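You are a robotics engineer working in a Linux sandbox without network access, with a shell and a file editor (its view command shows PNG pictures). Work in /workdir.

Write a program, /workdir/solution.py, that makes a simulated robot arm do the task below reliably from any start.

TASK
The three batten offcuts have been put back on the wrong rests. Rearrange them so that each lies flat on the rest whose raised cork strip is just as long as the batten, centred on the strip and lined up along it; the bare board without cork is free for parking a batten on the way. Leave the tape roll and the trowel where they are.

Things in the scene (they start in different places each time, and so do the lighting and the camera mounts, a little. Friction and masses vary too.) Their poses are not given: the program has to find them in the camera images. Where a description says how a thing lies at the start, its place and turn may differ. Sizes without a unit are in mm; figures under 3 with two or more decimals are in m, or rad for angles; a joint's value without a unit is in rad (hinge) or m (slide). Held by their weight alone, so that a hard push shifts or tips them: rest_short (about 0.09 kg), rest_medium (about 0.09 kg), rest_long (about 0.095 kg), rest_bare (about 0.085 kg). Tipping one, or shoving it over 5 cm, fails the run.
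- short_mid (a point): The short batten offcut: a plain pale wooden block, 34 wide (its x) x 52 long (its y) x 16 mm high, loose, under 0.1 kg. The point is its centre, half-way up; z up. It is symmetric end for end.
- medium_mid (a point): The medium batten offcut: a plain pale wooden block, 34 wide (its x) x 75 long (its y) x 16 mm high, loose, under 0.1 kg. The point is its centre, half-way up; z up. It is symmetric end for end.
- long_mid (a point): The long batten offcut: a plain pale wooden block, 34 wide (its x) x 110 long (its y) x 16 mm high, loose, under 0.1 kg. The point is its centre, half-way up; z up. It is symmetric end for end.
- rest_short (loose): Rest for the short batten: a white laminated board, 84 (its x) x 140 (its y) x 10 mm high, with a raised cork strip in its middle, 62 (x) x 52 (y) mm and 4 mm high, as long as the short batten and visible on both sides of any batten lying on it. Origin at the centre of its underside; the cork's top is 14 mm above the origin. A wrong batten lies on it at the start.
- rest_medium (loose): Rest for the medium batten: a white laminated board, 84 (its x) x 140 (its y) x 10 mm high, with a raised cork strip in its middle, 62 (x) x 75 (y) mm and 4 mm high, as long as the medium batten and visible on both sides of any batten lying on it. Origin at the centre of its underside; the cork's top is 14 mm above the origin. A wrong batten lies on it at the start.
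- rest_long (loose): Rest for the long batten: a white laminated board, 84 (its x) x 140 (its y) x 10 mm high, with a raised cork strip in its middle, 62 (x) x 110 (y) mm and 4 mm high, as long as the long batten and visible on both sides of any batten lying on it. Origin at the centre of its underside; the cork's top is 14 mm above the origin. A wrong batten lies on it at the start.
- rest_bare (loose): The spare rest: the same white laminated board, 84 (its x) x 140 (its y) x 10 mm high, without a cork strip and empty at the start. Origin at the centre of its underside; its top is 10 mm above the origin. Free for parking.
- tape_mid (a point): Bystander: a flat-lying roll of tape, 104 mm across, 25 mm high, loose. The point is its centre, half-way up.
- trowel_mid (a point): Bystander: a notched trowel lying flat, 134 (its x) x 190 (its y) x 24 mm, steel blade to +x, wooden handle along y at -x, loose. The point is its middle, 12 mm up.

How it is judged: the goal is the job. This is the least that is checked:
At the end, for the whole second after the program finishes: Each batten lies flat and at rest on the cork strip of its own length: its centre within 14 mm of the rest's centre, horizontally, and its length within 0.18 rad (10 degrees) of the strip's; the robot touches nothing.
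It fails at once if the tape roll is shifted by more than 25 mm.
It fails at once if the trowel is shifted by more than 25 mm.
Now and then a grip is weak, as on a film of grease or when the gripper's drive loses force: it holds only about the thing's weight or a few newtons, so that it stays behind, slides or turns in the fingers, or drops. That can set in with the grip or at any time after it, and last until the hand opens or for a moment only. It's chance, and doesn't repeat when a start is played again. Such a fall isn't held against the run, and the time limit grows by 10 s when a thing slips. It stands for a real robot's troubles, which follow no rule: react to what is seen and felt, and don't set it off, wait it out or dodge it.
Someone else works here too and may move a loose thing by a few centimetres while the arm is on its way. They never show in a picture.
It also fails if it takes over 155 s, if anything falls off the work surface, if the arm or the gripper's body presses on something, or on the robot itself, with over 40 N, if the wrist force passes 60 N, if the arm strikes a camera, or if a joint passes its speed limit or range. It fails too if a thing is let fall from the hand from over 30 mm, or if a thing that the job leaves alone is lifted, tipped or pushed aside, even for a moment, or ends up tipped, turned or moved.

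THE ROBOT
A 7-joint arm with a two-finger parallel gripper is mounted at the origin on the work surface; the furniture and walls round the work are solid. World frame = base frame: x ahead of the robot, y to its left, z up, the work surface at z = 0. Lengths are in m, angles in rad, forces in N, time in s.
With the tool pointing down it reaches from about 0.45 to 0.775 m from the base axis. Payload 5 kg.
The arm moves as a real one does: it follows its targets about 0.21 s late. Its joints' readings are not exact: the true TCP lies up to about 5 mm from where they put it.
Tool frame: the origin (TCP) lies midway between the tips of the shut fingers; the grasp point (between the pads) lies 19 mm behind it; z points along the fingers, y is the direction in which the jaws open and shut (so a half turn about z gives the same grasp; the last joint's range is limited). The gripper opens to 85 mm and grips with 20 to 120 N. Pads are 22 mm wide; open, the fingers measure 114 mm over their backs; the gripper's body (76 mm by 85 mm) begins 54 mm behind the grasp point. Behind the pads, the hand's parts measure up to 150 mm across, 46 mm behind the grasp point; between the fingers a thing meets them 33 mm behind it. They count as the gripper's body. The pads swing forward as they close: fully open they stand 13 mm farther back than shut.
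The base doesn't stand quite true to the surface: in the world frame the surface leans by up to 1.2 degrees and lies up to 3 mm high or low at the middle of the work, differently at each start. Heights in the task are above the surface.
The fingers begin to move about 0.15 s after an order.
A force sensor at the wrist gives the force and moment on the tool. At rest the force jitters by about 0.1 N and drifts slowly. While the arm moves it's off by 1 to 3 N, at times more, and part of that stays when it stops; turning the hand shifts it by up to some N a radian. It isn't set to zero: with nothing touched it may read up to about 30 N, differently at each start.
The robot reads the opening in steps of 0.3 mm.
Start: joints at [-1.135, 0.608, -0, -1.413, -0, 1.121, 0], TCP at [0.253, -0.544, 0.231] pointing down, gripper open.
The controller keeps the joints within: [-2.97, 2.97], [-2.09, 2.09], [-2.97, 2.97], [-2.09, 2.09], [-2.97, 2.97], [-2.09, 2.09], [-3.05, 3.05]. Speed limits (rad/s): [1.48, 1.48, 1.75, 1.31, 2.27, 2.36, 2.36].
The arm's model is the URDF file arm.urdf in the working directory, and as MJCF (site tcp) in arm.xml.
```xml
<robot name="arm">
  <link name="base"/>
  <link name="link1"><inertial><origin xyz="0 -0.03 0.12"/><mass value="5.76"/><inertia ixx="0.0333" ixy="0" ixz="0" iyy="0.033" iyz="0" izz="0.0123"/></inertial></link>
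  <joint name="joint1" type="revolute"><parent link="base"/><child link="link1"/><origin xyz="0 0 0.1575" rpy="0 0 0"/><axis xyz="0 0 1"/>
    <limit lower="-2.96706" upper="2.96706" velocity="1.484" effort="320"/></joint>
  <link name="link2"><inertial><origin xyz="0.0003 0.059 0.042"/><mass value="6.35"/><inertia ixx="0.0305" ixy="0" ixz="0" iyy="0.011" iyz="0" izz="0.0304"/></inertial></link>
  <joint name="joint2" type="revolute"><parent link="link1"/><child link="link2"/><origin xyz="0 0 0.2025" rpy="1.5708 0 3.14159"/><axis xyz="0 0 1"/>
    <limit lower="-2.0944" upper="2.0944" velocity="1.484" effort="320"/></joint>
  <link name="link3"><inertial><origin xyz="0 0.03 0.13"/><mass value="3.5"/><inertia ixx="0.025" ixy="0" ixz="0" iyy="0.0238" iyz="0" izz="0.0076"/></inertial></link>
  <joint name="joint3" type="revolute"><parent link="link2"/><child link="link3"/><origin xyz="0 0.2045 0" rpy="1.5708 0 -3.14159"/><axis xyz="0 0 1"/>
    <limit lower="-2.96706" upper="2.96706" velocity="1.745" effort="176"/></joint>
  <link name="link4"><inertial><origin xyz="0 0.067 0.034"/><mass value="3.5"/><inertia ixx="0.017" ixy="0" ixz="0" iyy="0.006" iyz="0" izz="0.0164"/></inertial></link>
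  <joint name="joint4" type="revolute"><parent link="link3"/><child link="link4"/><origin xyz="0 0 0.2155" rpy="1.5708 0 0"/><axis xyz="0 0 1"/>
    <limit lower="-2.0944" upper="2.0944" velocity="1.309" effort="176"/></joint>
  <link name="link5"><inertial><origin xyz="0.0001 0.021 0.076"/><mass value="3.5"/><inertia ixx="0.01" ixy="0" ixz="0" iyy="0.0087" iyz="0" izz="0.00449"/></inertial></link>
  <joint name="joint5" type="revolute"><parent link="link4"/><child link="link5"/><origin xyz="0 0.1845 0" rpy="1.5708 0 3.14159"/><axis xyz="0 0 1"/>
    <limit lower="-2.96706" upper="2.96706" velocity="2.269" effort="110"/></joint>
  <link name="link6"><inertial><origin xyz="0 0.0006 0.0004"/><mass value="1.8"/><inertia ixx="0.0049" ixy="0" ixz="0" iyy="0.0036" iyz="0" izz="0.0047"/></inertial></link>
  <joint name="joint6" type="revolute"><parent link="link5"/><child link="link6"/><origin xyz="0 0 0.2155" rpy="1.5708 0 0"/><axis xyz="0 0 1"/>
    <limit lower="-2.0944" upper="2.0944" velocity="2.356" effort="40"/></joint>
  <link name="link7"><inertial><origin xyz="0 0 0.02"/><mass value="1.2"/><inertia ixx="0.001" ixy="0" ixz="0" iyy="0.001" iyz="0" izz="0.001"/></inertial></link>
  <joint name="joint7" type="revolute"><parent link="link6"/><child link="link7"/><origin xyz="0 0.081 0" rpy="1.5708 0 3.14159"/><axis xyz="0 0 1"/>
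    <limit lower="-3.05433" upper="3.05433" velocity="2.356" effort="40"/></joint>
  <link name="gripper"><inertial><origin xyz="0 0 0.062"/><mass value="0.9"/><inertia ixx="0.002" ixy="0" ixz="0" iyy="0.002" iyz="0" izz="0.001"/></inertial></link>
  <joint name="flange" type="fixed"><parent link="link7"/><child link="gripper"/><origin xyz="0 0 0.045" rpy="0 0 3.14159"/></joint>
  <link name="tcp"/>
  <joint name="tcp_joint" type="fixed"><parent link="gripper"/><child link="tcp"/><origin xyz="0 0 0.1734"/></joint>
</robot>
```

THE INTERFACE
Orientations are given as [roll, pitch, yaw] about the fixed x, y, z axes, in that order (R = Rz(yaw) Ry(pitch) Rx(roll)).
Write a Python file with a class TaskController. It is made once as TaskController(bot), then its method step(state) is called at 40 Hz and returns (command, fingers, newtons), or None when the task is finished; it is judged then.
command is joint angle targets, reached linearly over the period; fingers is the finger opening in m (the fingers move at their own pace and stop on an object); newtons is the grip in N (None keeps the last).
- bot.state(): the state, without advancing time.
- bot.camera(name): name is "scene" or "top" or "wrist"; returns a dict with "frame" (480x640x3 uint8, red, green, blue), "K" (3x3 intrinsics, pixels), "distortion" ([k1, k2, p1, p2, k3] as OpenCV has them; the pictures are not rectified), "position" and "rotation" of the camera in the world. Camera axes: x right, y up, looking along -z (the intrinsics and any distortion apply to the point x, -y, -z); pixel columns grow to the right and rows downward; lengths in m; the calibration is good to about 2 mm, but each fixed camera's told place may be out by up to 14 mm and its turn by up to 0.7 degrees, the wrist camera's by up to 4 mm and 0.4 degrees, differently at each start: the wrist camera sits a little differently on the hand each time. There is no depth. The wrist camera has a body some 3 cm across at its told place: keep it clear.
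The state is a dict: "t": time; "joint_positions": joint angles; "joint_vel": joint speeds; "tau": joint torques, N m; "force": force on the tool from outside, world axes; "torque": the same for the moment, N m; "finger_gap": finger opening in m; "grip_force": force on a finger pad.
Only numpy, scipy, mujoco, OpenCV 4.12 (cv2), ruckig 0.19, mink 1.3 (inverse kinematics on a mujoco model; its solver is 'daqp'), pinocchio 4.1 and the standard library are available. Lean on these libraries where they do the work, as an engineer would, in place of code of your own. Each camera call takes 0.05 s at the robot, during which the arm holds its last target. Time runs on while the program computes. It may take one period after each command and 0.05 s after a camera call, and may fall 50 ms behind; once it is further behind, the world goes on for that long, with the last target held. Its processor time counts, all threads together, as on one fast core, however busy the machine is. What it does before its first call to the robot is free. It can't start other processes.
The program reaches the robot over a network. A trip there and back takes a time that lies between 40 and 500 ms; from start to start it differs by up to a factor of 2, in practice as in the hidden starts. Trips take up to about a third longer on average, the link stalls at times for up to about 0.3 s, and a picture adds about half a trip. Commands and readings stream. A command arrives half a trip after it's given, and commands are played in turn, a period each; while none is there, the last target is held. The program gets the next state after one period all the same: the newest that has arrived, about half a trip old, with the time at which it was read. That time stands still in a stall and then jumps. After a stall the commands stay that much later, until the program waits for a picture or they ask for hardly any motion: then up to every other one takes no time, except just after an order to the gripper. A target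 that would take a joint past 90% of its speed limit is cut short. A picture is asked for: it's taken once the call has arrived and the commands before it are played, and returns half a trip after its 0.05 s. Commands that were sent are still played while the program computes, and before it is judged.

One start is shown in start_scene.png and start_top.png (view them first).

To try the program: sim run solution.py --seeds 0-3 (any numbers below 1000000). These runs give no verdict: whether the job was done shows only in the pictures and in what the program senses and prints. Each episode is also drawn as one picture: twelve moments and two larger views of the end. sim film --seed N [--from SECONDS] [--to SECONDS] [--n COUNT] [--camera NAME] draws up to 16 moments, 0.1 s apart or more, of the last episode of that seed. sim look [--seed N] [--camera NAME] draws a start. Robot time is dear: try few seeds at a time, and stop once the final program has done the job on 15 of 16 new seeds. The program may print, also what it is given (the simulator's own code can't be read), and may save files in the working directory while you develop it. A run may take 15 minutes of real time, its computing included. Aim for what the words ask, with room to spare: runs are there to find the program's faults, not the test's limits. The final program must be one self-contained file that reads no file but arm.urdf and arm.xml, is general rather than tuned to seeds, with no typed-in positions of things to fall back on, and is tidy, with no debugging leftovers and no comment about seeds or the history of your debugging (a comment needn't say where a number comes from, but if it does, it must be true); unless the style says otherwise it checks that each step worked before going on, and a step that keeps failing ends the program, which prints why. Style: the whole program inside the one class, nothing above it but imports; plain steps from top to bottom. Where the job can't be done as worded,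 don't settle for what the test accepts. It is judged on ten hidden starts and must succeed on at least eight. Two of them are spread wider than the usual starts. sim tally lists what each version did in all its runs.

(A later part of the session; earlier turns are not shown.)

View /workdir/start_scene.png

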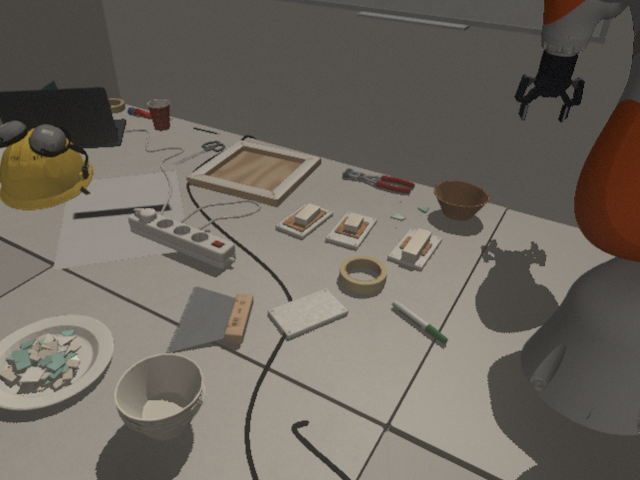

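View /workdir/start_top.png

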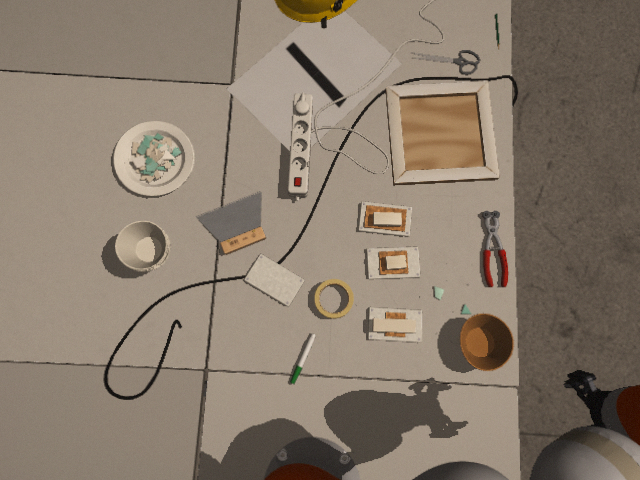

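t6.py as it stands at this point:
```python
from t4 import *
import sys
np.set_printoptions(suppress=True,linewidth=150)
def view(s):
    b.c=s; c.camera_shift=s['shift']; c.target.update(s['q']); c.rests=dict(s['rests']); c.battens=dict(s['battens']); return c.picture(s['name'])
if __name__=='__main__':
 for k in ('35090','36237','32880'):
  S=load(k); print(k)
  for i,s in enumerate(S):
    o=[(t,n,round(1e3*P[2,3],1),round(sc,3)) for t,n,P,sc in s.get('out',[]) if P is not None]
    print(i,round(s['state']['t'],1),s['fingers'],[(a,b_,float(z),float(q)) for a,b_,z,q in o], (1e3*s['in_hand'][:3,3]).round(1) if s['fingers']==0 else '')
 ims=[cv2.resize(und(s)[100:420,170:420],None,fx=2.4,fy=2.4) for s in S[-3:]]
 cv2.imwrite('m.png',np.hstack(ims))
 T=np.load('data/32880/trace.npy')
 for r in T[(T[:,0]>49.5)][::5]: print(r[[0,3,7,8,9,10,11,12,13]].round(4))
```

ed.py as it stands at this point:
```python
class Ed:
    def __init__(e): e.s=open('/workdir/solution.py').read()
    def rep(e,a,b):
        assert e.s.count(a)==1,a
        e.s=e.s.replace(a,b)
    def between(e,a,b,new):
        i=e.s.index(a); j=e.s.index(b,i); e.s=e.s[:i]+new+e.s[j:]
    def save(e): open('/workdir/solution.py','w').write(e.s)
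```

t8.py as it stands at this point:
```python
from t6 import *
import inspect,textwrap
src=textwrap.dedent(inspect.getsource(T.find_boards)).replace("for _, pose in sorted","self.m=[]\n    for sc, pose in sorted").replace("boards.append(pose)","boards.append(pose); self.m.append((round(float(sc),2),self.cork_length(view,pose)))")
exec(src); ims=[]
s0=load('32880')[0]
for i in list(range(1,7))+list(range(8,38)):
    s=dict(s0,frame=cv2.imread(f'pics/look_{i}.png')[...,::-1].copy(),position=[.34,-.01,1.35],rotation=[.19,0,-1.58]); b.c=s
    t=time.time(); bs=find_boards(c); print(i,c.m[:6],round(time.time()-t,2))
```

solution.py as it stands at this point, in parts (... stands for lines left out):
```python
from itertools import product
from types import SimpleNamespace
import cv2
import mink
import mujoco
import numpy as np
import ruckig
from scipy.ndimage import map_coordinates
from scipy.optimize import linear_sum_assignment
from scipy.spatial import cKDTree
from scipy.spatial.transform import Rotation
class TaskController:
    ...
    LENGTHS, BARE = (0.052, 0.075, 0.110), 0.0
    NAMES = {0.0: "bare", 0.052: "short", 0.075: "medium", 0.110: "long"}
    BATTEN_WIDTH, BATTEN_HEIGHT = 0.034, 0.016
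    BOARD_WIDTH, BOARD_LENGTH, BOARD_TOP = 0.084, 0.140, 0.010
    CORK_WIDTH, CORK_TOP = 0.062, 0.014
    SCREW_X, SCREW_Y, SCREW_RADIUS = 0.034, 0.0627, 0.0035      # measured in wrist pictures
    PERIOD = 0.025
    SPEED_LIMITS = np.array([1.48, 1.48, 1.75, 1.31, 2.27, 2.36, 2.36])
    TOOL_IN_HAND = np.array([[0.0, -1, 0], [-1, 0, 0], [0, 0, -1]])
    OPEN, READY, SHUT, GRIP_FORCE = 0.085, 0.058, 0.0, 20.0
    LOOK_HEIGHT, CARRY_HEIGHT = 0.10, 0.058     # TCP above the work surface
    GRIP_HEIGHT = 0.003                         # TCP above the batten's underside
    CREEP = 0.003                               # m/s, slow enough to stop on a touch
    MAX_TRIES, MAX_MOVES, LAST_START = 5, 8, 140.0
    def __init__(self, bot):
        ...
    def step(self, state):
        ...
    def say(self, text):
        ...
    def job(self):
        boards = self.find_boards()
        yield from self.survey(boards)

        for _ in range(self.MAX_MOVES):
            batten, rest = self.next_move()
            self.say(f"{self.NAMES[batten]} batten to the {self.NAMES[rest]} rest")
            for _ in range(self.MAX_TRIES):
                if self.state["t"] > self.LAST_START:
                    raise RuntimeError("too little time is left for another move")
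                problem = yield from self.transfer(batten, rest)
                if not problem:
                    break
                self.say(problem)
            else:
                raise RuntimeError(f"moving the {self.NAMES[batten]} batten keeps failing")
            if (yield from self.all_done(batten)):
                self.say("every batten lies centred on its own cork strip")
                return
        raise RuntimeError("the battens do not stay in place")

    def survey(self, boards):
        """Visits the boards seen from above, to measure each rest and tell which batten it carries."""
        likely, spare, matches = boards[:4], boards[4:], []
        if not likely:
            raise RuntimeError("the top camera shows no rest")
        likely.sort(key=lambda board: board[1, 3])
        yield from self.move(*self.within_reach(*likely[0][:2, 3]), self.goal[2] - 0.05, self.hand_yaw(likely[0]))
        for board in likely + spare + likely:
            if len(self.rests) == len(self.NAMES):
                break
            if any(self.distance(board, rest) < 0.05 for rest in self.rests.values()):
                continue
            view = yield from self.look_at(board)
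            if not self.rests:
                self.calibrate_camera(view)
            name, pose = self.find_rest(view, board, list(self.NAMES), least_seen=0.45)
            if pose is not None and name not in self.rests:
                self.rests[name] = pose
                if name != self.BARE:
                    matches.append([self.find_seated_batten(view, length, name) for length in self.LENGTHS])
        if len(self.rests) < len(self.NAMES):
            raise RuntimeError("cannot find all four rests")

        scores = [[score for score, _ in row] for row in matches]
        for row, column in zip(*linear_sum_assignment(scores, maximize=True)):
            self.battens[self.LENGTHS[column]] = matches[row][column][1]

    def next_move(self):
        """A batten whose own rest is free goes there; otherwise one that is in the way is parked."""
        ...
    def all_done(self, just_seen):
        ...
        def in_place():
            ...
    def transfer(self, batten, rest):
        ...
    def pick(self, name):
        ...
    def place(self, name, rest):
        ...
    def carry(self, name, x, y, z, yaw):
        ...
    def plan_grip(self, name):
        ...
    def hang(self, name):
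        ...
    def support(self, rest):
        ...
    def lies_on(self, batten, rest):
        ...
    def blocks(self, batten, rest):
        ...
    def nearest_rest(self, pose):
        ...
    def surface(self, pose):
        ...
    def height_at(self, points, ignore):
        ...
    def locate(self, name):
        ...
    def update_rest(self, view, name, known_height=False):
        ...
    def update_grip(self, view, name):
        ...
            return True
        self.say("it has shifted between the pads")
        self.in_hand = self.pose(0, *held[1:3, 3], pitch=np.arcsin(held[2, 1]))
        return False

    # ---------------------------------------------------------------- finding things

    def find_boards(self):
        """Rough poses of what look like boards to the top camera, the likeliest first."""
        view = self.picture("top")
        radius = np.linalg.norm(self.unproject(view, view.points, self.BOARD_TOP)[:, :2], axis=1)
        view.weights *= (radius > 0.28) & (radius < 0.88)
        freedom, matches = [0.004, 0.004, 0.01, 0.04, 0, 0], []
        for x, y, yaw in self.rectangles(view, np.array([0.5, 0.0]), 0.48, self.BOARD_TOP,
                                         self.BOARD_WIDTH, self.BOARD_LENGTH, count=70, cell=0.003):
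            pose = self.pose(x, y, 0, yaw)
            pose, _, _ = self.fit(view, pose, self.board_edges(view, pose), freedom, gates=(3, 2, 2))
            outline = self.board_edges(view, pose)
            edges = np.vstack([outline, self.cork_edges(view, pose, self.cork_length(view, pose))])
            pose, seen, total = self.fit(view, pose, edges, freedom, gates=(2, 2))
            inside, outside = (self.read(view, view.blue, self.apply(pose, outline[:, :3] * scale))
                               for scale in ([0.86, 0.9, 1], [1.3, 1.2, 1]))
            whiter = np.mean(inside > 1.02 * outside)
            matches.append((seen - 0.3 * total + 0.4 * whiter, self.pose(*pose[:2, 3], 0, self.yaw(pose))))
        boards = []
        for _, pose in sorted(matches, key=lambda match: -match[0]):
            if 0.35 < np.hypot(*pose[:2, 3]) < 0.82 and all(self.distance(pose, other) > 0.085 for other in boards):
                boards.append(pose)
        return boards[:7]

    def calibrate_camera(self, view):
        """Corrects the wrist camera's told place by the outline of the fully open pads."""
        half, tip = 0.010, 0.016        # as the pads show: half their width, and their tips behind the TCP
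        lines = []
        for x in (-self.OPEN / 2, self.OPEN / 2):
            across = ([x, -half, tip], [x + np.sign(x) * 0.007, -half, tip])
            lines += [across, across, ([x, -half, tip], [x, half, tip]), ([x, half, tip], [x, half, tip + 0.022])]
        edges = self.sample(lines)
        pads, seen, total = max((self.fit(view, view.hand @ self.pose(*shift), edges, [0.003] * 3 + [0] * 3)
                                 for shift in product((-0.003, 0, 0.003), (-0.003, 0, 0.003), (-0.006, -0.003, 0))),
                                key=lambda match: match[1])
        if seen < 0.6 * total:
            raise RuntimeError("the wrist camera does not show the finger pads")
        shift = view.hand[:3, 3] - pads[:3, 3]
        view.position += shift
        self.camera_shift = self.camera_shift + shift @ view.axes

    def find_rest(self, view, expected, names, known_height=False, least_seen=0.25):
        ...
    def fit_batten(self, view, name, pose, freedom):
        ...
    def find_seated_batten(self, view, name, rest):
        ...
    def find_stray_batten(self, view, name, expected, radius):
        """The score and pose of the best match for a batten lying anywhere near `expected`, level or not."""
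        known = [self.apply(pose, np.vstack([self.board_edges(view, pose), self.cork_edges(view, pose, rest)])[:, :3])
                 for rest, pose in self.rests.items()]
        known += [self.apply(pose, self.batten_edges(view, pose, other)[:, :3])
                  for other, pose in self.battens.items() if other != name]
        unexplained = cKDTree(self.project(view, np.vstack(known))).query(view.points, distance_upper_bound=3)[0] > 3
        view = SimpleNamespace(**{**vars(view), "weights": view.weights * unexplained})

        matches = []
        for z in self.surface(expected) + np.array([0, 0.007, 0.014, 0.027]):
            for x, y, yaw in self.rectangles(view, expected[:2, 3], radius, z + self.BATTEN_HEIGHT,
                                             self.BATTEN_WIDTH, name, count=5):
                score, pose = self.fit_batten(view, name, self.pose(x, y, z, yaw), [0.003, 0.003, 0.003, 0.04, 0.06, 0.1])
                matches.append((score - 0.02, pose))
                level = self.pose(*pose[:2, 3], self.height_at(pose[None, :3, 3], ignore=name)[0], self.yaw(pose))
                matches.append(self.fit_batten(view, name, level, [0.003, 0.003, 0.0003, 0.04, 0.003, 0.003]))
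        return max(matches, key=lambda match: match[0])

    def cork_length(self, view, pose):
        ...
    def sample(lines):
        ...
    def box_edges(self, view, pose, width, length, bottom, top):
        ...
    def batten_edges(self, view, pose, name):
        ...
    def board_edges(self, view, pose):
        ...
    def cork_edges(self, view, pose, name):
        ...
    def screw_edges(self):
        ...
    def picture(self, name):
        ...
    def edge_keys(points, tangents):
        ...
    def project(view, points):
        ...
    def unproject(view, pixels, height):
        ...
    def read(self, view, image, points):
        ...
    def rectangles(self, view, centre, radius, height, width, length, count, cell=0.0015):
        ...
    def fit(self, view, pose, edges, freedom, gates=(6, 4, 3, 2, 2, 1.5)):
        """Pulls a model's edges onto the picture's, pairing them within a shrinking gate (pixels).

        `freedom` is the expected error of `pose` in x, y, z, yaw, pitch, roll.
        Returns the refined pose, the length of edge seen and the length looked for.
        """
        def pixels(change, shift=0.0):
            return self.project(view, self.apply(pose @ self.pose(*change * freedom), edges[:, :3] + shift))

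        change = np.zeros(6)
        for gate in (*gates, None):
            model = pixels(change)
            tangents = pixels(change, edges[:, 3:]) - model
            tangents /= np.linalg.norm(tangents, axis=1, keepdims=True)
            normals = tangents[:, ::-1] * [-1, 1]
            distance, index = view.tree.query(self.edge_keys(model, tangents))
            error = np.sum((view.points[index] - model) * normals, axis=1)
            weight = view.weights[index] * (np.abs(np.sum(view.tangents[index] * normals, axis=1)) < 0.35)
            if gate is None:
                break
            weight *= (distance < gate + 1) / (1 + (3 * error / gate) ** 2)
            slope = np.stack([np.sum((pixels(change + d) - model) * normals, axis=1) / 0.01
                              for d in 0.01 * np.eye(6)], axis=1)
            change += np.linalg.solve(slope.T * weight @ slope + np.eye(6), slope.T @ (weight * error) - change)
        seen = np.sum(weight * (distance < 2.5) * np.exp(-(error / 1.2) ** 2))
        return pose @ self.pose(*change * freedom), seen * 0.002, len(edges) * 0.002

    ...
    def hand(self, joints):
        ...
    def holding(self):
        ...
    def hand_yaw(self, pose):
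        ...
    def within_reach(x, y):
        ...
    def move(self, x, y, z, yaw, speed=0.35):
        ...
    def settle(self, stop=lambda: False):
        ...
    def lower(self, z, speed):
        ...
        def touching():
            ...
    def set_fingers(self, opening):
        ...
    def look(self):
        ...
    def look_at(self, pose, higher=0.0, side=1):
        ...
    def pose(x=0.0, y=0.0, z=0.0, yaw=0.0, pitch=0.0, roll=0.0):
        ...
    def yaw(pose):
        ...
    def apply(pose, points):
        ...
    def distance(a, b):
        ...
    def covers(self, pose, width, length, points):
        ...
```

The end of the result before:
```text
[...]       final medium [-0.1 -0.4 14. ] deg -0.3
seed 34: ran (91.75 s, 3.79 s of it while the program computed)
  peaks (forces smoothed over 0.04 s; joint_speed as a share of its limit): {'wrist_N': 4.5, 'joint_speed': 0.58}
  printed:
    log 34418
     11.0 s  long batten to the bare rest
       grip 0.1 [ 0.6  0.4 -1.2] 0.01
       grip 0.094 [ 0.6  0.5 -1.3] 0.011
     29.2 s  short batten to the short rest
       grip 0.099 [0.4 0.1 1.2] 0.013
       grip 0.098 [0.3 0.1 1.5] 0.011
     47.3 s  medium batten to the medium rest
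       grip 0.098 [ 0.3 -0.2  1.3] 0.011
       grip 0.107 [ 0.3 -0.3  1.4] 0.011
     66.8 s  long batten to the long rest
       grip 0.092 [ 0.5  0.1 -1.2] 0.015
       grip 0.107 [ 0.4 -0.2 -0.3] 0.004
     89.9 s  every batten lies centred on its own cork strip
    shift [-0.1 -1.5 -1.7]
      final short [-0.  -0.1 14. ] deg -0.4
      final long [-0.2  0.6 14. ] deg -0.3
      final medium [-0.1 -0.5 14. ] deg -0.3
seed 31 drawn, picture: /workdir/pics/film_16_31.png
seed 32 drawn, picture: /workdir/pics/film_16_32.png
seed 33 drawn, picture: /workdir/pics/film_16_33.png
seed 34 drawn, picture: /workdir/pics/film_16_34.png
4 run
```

```bash
cd /workdir; cat > ov.py <<'E'
from t6 import *
def dots(im,v,P,E,col,k=1):
    for p in (c.project(v,c.apply(P,E[:,:3]))+.5)*k: cv2.circle(im,(int(p[0]),int(p[1])),1 if k>1 else 0,col,-1)
def ov(s,k=1,edges=False):
    v=view(s); im=cv2.resize(und(s),None,fx=k,fy=k,interpolation=cv2.INTER_CUBIC); txt='%.1f '%s['state']['t']
    if edges:
        for p,w in zip((v.points+.5)*k,v.weights): im[int(p[1])%(480*k),int(p[0])%(640*k)]=(0,int(255*w),0)
    for t,n,P,sc in s.get('out',[]):
        txt+=f'{t}{n} {sc:.2f} '
        if P is None: continue
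        if t=='rest': dots(im,v,P,np.vstack([c.board_edges(v,P),c.cork_edges(v,P,n)]),(0,0,255),k)
        else: dots(im,v,P,c.batten_edges(v,P,n),(255,0,0) if t=='bat' else (255,0,255),k)
    cv2.putText(im,txt,(5,15),0,.5,(0,0,0),1); return im
if __name__=='__main__':
    S=load(sys.argv[1]); idx=eval(sys.argv[2]); ims=[ov(S[i]) for i in idx]
    while len(ims)%3: ims.append(0*ims[0])
    cv2.imwrite('m.png',np.vstack([np.hstack(ims[i:i+3]) for i in range(0,len(ims),3)]))
E
python3 ov.py 32669 'range(9)'; python3 - <<'E'
from ov import *
S=load('29227'); a=[ov(S[i],3,True)[300:1200,400:1300] for i in (9,20)]
for i in (9,20,21): print([(t,n,sc,(np.linalg.inv(S[i]['rests'][0.])@P).round(4)[:3,3]) for t,n,P,sc in S[i].get('out',[])])
t=ov(load('32669')[0],3,True)[450:1200,500:1400]; t2=ov(load('32669')[0],3)[450:1200,500:1400]
cv2.imwrite('m2.png',np.vstack([np.hstack(a),np.hstack([t,t2])]))
E
```

View /workdir/m.png

View /workdir/m2.png

```text
[('rest', 0.0, 0, array([ 0.0005, -0.0001,  0.0001])), ('bat', 0.11, np.float64(0.10780942588510256), array([0.0005, 0.0007, 0.0101]))]
[('rest', 0.0, 0, array([ 0.    ,  0.0002, -0.0004])), ('bat', 0.11, np.float64(0.04664876662174988), array([-0.0013,  0.0009,  0.0096])), ('stray', 0.11, np.float64(0.13600327816017338), array([0.0014, 0.0018, 0.0074]))]
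[]
```

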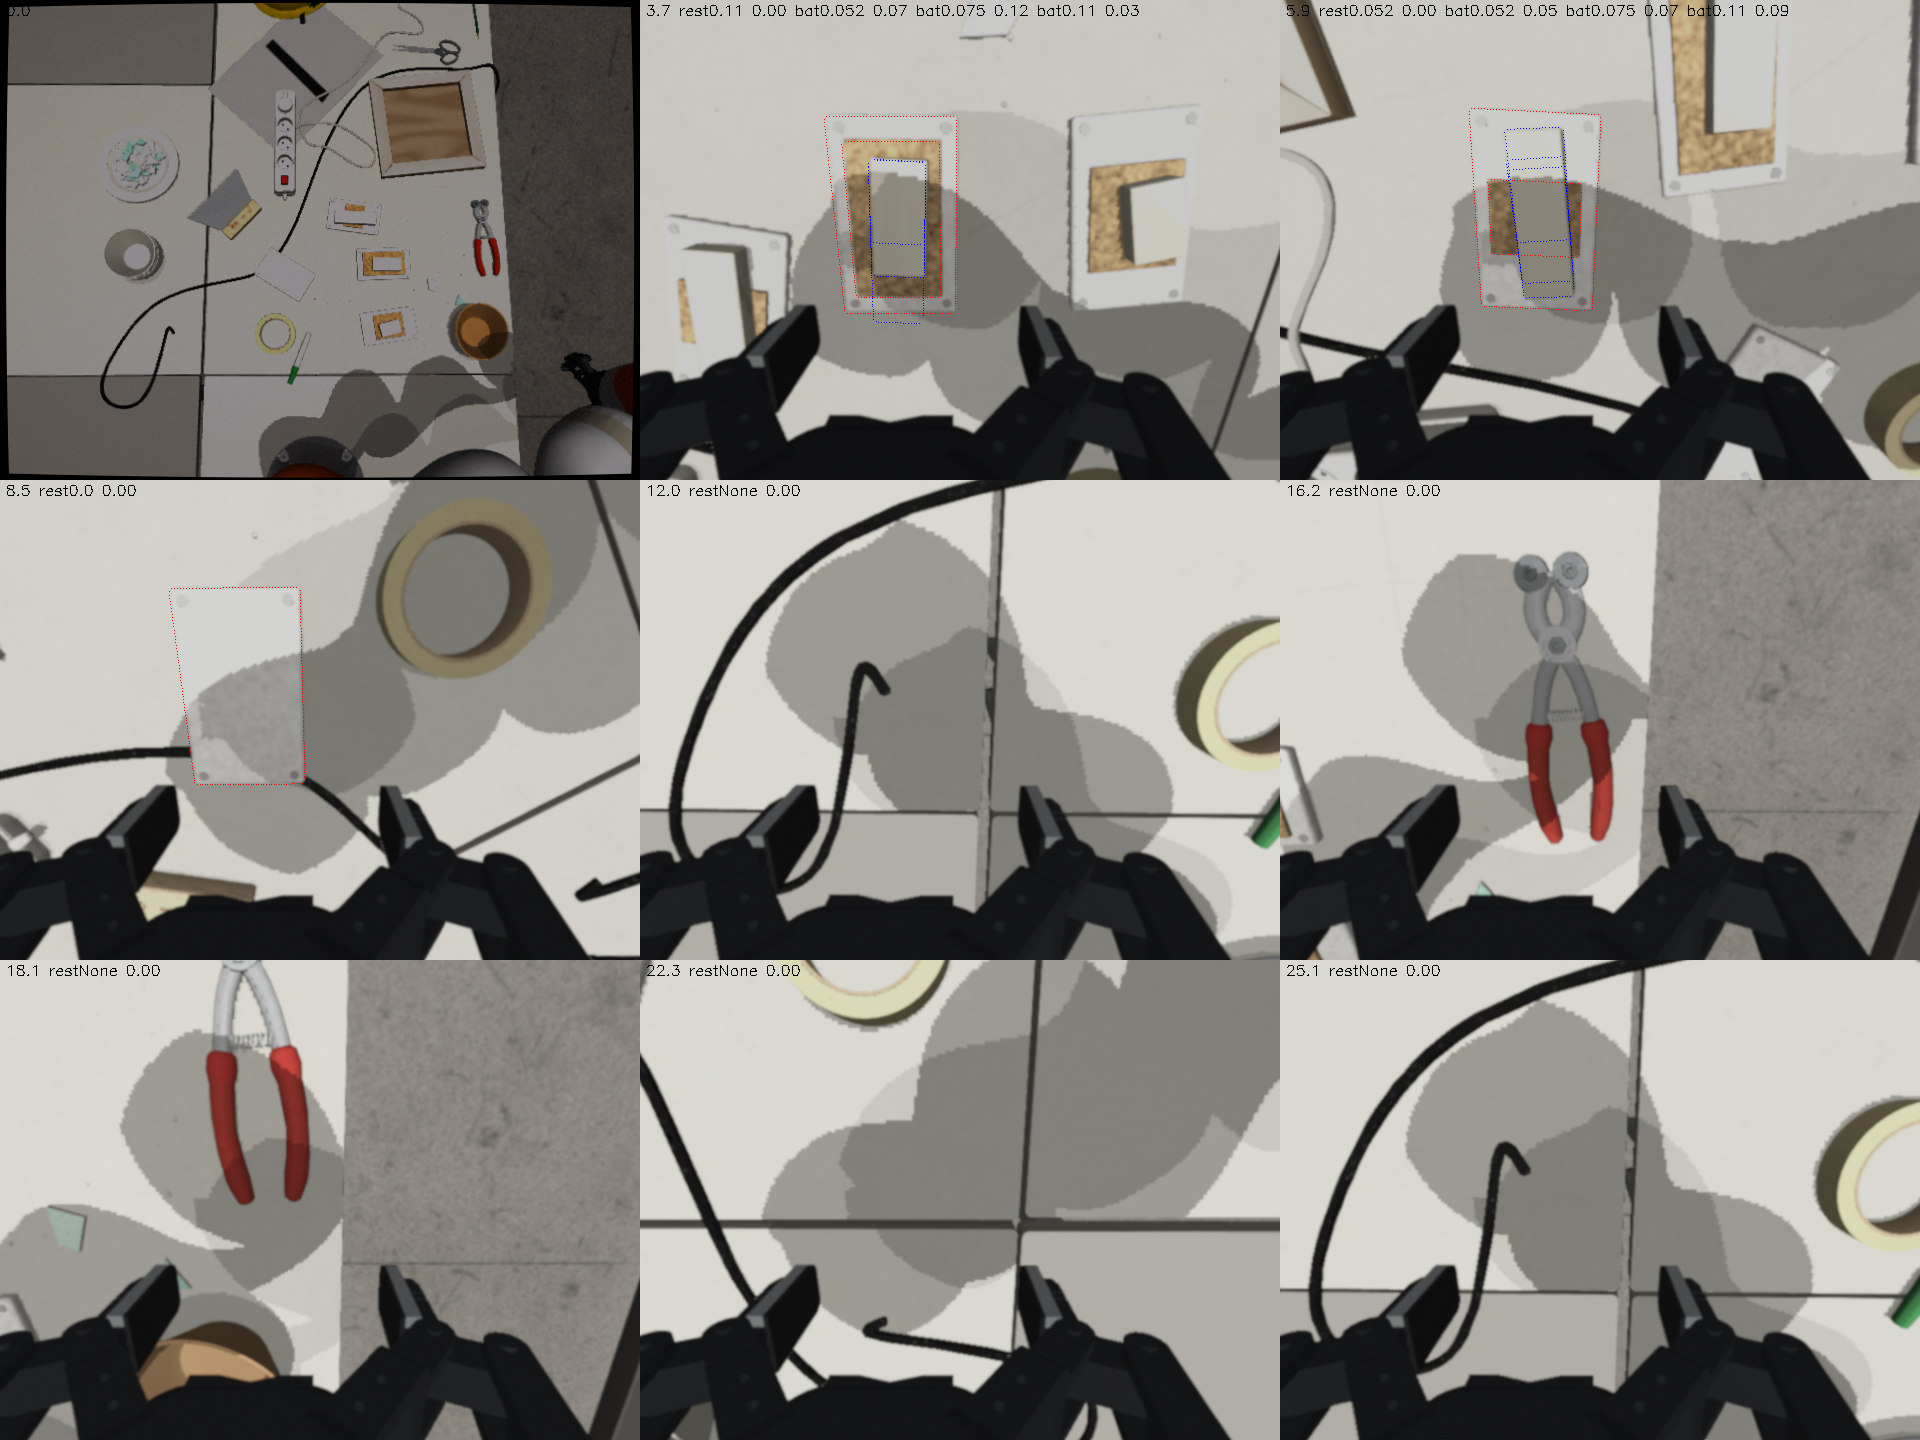

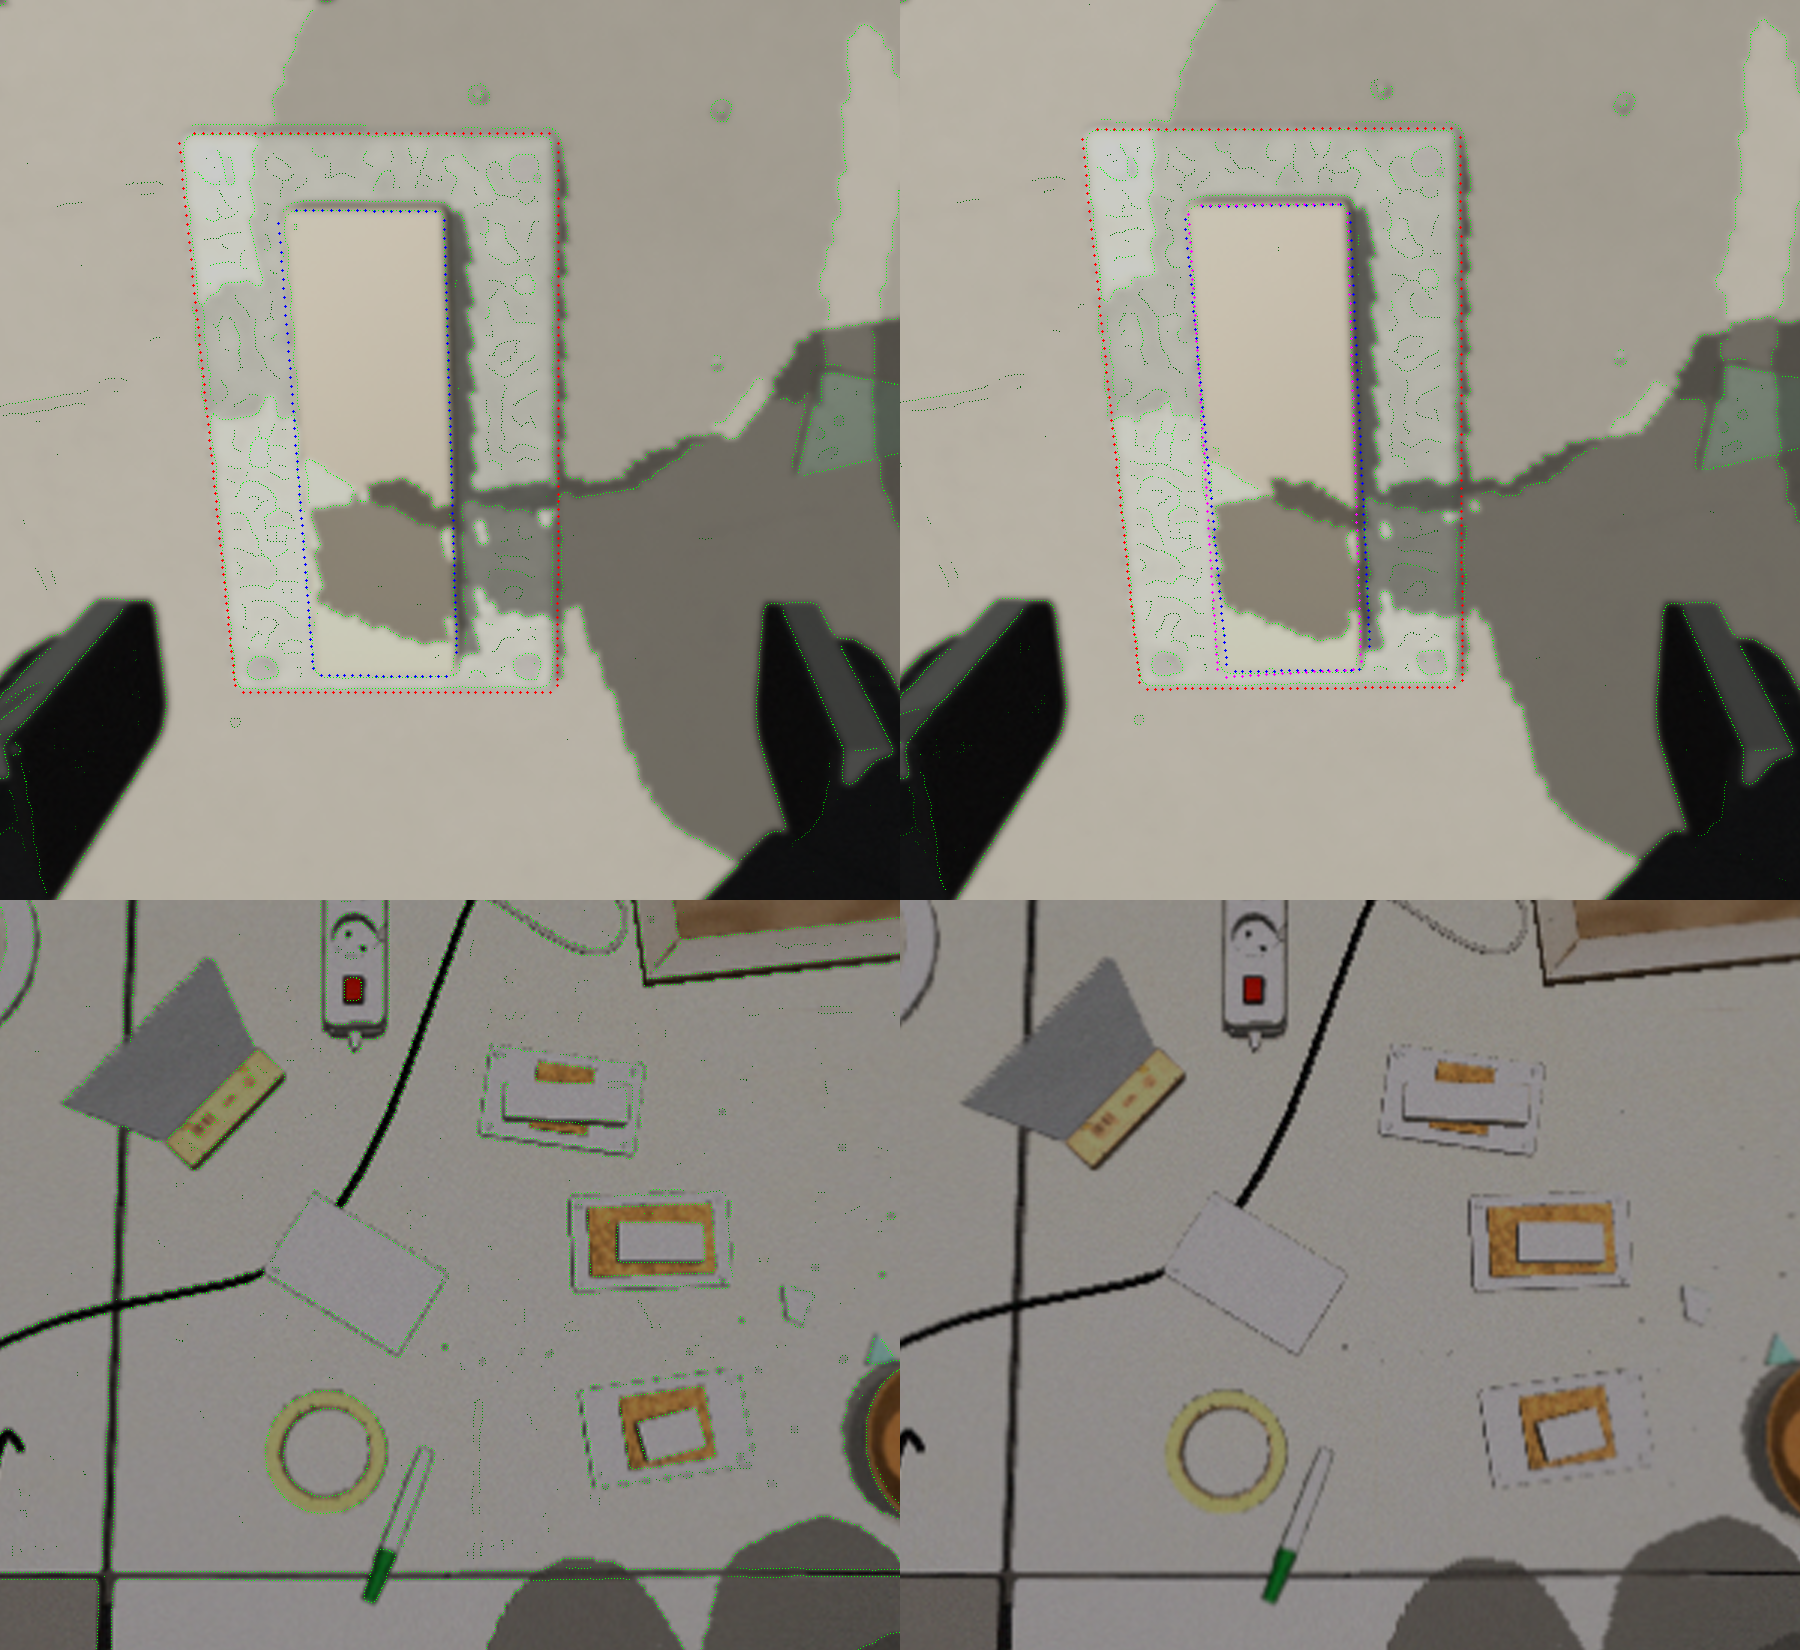

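```bash
cd /workdir; python3 - <<'E'
from ed import Ed
e=Ed()
e.between('    def find_boards(','            pose = self.pose(x, y, 0, yaw)','''    def find_boards(self):
        """Rough poses of what look like boards to the top camera: the likely ones, and the doubtful ones."""
        view = self.picture("top")
        radius = np.linalg.norm(self.unproject(view, view.points, self.BOARD_TOP)[:, :2], axis=1)
        view.weights *= (radius > 0.28) & (radius < 0.88)
        guesses = self.rectangles(view, np.array([0.5, 0.0]), 0.48, self.BOARD_TOP,
                                  self.BOARD_WIDTH, self.BOARD_LENGTH, count=60, cell=0.003)
        patches = cv2.morphologyEx(view.cork, cv2.MORPH_CLOSE, cv2.getStructuringElement(cv2.MORPH_ELLIPSE, (21, 21)))
        for outline in cv2.findContours(patches, cv2.RETR_EXTERNAL, cv2.CHAIN_APPROX_SIMPLE)[0]:
            centre, size, angle = cv2.minAreaRect(self.unproject(view, outline[:, 0], self.CORK_TOP)[:, :2].astype(np.float32))
            if 0.03 < max(size) < 0.13:
                guesses += [(*centre, np.radians(angle + turn)) for turn in (0, 90)]

        freedom, matches = [0.004, 0.004, 0.01, 0.04, 0, 0], []
        for x, y, yaw in guesses:
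''')
e.between('        boards = []\n','    def calibrate_camera','''        likely, doubtful = [], []
        for score, pose in sorted(matches, key=lambda match: -match[0]):
            if 0.35 < np.hypot(*pose[:2, 3]) < 0.82 and all(self.distance(pose, b) > 0.085 for b in likely + doubtful):
                (likely if score > 0.5 else doubtful).append(pose)
        return likely, doubtful[:5]

''')
e.rep('''        boards = self.find_boards()
        yield from self.survey(boards)
''','''        likely, doubtful = self.find_boards()
        yield from self.survey(likely, doubtful)
''')
e.between('    def survey(','        scores = [[','''    def survey(self, likely, doubtful):
        """Visits the boards seen from above, to measure each rest and tell which batten it carries."""
        boards = sorted(likely, key=lambda board: board[1, 3]) + doubtful
        if not boards:
            raise RuntimeError("the top camera shows no rest")
        yield from self.move(*self.within_reach(*boards[0][:2, 3]), self.goal[2] - 0.05, self.hand_yaw(boards[0]))
        matches = []
        for index, board in enumerate(boards + boards[:len(likely)]):
            if len(self.rests) == len(self.NAMES):
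                break
            if any(self.distance(board, rest) < 0.05 for rest in self.rests.values()):
                continue
            if index >= len(likely):
                # It may be something taller than a rest, so have a look from well above first.
                yield from self.move(*self.goal[:2], 2 * self.LOOK_HEIGHT, self.goal[3])
                view = yield from self.look_at(board, higher=self.LOOK_HEIGHT)
                _, board = self.find_rest(view, board, list(self.NAMES), least_seen=0.35)
                if board is None:
                    continue
            view = yield from self.look_at(board)
            if not self.rests:
                self.calibrate_camera(view)
            name, pose = self.find_rest(view, board, list(self.NAMES), least_seen=0.35)
            if pose is not None and name not in self.rests:
                self.rests[name] = pose
                if name != self.BARE:
                    matches.append([self.find_seated_batten(view, length, name) for length in self.LENGTHS])
        if len(self.rests) < len(self.NAMES):
            raise RuntimeError("cannot find all four rests")

''')
e.rep('''                matches.append((score - 0.02, pose))
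                level = self.pose(*pose[:2, 3], self.height_at(pose[None, :3, 3], ignore=name)[0], self.yaw(pose))
''','''                under = self.height_at(self.apply(pose, footprint), ignore=name)
                if under[:4].min() < max(under.max() - 0.002, self.surface(pose) + 0.005):
                    matches.append((score - 0.02, pose))    # no rest carries its middle, so it may lean
                level = self.pose(*pose[:2, 3], under[:4].max(), self.yaw(pose))
''')
e.rep('''        matches = []
        for z in self.surface(expected)''','''        footprint = np.array([*product((-0.003, 0.003), (-0.003, 0.003), [0]),
                              *product((-0.015, 0, 0.015), np.linspace(-0.48, 0.48, 7) * name, [0])])
        matches = []
        for z in self.surface(expected)''')
e.rep("(distance < 2.5) * np.exp(-(error / 1.2) ** 2)","(distance < 3) * np.exp(-(error / 1.5) ** 2)")
e.save()
E
cat > t8.py <<'E'
from t6 import *
import inspect,textwrap
src=textwrap.dedent(inspect.getsource(T.find_boards)).replace("for score, pose in sorted","self.m=[]\n    for score, pose in sorted").replace("doubtful).append(pose)","doubtful).append(pose); self.m.append((round(float(score),2),self.cork_length(view,pose)))")
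exec(src); ims=[]
s0=load('32880')[0]
for i in list(range(1,7))+list(range(8,38)):
    s=dict(s0,frame=cv2.imread(f'pics/look_{i}.png')[...,::-1].copy(),position=[.34,-.01,1.35],rotation=[.19,0,-1.58]); b.c=s
    t=time.time(); bs=find_boards(c)
    if c.m[3][0]<.6 or c.m[4][0]>.39 or len({n for _,n in c.m[:4]})<4: print(i,c.m[:6],round(time.time()-t,2))
for d in glob.glob('data/[0-9]*'):
    b.c=load(d[5:])[0]; find_boards(c); print(d,c.m[:6])
E
python3 t8.py
cp solution.py v.py; cat solution.py devtail.py > dev.py; cat >> dev.py <<'E'
    spots = [(0.075, 0.0, 0.7), (0.040, 0.01, 0.15), (0.0, 0.075, 0.4), (0.028, 0.03, -0.3)]
    def place(s, name, rest):
        s.n = getattr(s, 'n', 0) + 1
        if s.n not in (1, 3): return (yield from super().place(name, rest))
        dx, dy, dyaw = s.spots[(int(1e5*s.shots[0]['position'][0]) + s.n // 2) % 4]
        B = s.rests[rest]; yaw = s.hand_yaw(B)
        P = s.pose(*B[:3,3], yaw) @ s.pose(dx, dy, 0, dyaw)
        x, y = s.within_reach(*P[:2,3])
        yield from s.carry(name, x, y, B[2,3]+.058, yaw+dyaw)
        yield from s.carry(name, x, y, B[2,3]+.024, yaw+dyaw)
        yield from s.set_fingers(s.READY)
        s.battens[name] = s.pose(x+.02, y-.03, B[2,3], yaw)
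        return 'TEST drop %s at %s' % ((dx,dy,dyaw), np.round([x,y],3))
E
sim run dev.py --seeds 32,44,47
```

```text
12 [(0.54, 0.052), (0.53, 0.11), (0.48, 0.075), (0.43, 0.0), (0.36, 0.0), (0.29, 0.0)] 0.5
16 [(0.86, 0.11), (0.84, 0.075), (0.73, 0.052), (0.59, 0.0), (0.33, 0.0), (0.28, 0.052)] 0.48
18 [(0.9, 0.11), (0.87, 0.075), (0.74, 0.075), (0.69, 0.0), (0.33, 0.0), (0.24, 0.052)] 0.5
20 [(0.71, 0.11), (0.65, 0.052), (0.64, 0.0), (0.59, 0.075), (0.36, 0.0), (0.34, 0.0)] 0.55
21 [(0.82, 0.11), (0.8, 0.075), (0.59, 0.052), (0.55, 0.0), (0.34, 0.0), (0.28, 0.075)] 0.6
30 [(0.78, 0.11), (0.77, 0.075), (0.7, 0.052), (0.55, 0.0), (0.34, 0.0), (0.34, 0.0)] 0.49
data/32880 [(0.91, 0.11), (0.87, 0.075), (0.73, 0.052), (0.68, 0.0), (0.3, 0.0), (0.27, 0.11)]
data/36237 [(0.92, 0.11), (0.87, 0.075), (0.78, 0.052), (0.69, 0.0), (0.34, 0.0), (0.32, 0.0)]
data/35090 [(0.87, 0.11), (0.84, 0.075), (0.76, 0.052), (0.62, 0.0), (0.33, 0.0), (0.23, 0.11)]
data/32718 [(0.91, 0.11), (0.87, 0.075), (0.73, 0.052), (0.66, 0.0), (0.34, 0.0), (0.28, 0.052)]
data/32159 [(0.92, 0.11), (0.87, 0.075), (0.77, 0.052), (0.67, 0.0), (0.34, 0.0), (0.27, 0.0)]
data/29227 [(0.9, 0.11), (0.87, 0.075), (0.72, 0.052), (0.61, 0.0), (0.32, 0.0), (0.29, 0.052)]
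data/36625 [(0.85, 0.11), (0.81, 0.075), (0.6, 0.052), (0.57, 0.0), (0.35, 0.0), (0.3, 0.0)]
data/32669 [(0.71, 0.11), (0.62, 0.0), (0.61, 0.075), (0.58, 0.052), (0.34, 0.0), (0.33, 0.0)]
data/34418 [(0.91, 0.11), (0.83, 0.075), (0.75, 0.052), (0.7, 0.0), (0.36, 0.0), (0.27, 0.0)]
data/34479 [(0.92, 0.11), (0.88, 0.075), (0.77, 0.052), (0.7, 0.0), (0.35, 0.0), (0.23, 0.11)]
seed 32: ran (127.79 s, 4.45 s of it while the program computed)
  peaks (forces smoothed over 0.04 s; joint_speed as a share of its limit): {'wrist_N': 16.46, 'joint_speed': 0.59}
  printed:
    log 32669
     10.8 s  long batten to the bare rest
     21.9 s  TEST drop (0.04, 0.01, 0.15) at [0.566 0.067]
       stray 0.11 0.173
       grip 0.126 [ 0.1  0.7 -1. ] 0.027
       grip 0.127 [-0.   0.7 -0.9] 0.025
     46.1 s  short batten to the short rest
     58.3 s  TEST drop (0.0, 0.075, 0.4) at [ 0.695 -0.028]
       stray 0.052 0.097
       stray 0.052 0.094
       grip 0.09 [ 0.  -1.6  2.6] -0.028
       grip 0.096 [ 0.1 -1.4  2.5] -0.029
     84.8 s  medium batten to the medium rest
       grip 0.122 [0.1 0.  1.5] 0.013
       grip 0.127 [ 0.1 -0.1  1.6] 0.002
    102.5 s  long batten to the long rest
       grip 0.127 [ 0.  -0.7  1.2] 0.012
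       grip 0.131 [-0.  -0.4  1. ] 0.02
    125.9 s  every batten lies centred on its own cork strip
    shift [-1.1  1.   0.5]
      final short [-0.1 -0.4 14. ] deg 0.0
      final medium [-0.1  0.4 14. ] deg -0.2
      final long [-0.2 -2.  14. ] deg -0.2
seed 44: ran (123.69 s, 5.12 s of it while the program computed)
  peaks (forces smoothed over 0.04 s; joint_speed as a share of its limit): {'wrist_N': 6.39, 'joint_speed': 0.6}
  printed:
    log 33502
     10.6 s  long batten to the bare rest
     21.1 s  TEST drop (0.0, 0.075, 0.4) at [0.489 0.223]
       stray 0.11 0.121
       stray 0.11 0.178
       grip 0.116 [ 0.7  1.4 -0.7] -0.041
       grip 0.128 [ 0.7  1.5 -0.3] -0.034
     46.6 s  short batten to the short rest
     58.3 s  TEST drop (0.028, 0.03, -0.3) at [0.592 0.115]
       stray 0.052 0.058
       stray 0.052 0.101
       grip 0.109 [ 0.7 -0.1  0.1] 0.007
       grip 0.106 [ 0.5 -0.3  0.6] 0.002
     83.5 s  medium batten to the medium rest
       grip 0.114 [ 0.3 -0.3  0.5] 0.005
       grip 0.094 [ 0.2 -0.6  1.6] -0.0
     99.5 s  long batten to the long rest
       grip 0.114 [ 0.4 -1.  -0.4] 0.003
       grip 0.112 [ 0.4 -0.8 -0.3] 0.007
    121.9 s  every batten lies centred on its own cork strip
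    shift [ 0.9 -0.2  1.2]
      final short [ 0.5  0.1 14. ] deg -1.5
      final medium [ 0.1 -0.5 14. ] deg -0.3
      final long [-0.1 -2.  14. ] deg 0.2
seed 47: ran (116.88 s, 4.44 s of it while the program computed)
  peaks (forces smoothed over 0.04 s; joint_speed as a share of its limit): {'wrist_N': 10.01, 'joint_speed': 0.59}
  printed:
    log 33784
     10.5 s  long batten to the bare rest
     21.6 s  TEST drop (0.075, 0.0, 0.7) at [ 0.467 -0.245]
       stray 0.11 0.159
       stray 0.11 0.149
       grip 0.122 [ 0.5  0.3 -0.4] 0.038
       grip 0.129 [ 0.5  0.4 -0.5] 0.039
     48.8 s  short batten to the short rest
     60.8 s  TEST drop (0.04, 0.01, 0.15) at [ 0.569 -0.166]
       stray 0.052 0.05
       stray 0.052 0.07
     76.0 s  the fingers did not close on it
       stray 0.052 0.122
     89.4 s  it slipped out of the fingers as they rose
       stray 0.052 0.114
    102.4 s  it slipped out of the fingers as they rose
       stray 0.052 0.114
    115.4 s  it slipped out of the fingers as they rose
    115.4 s  giving up: moving the short batten keeps failing
    shift [-1.1  3.1 -3.5]
      final long [-304.1  -28.7    9.5] deg -22.8
      final medium [ 150.5 -381.3   17.8] deg 0.2
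      final short [54.3 11.   0. ] deg 0.4
seed 32 drawn, picture: /workdir/pics/film_19_32.png
seed 44 drawn, picture: /workdir/pics/film_19_44.png
seed 47 drawn, picture: /workdir/pics/film_19_47.png
3 run
```

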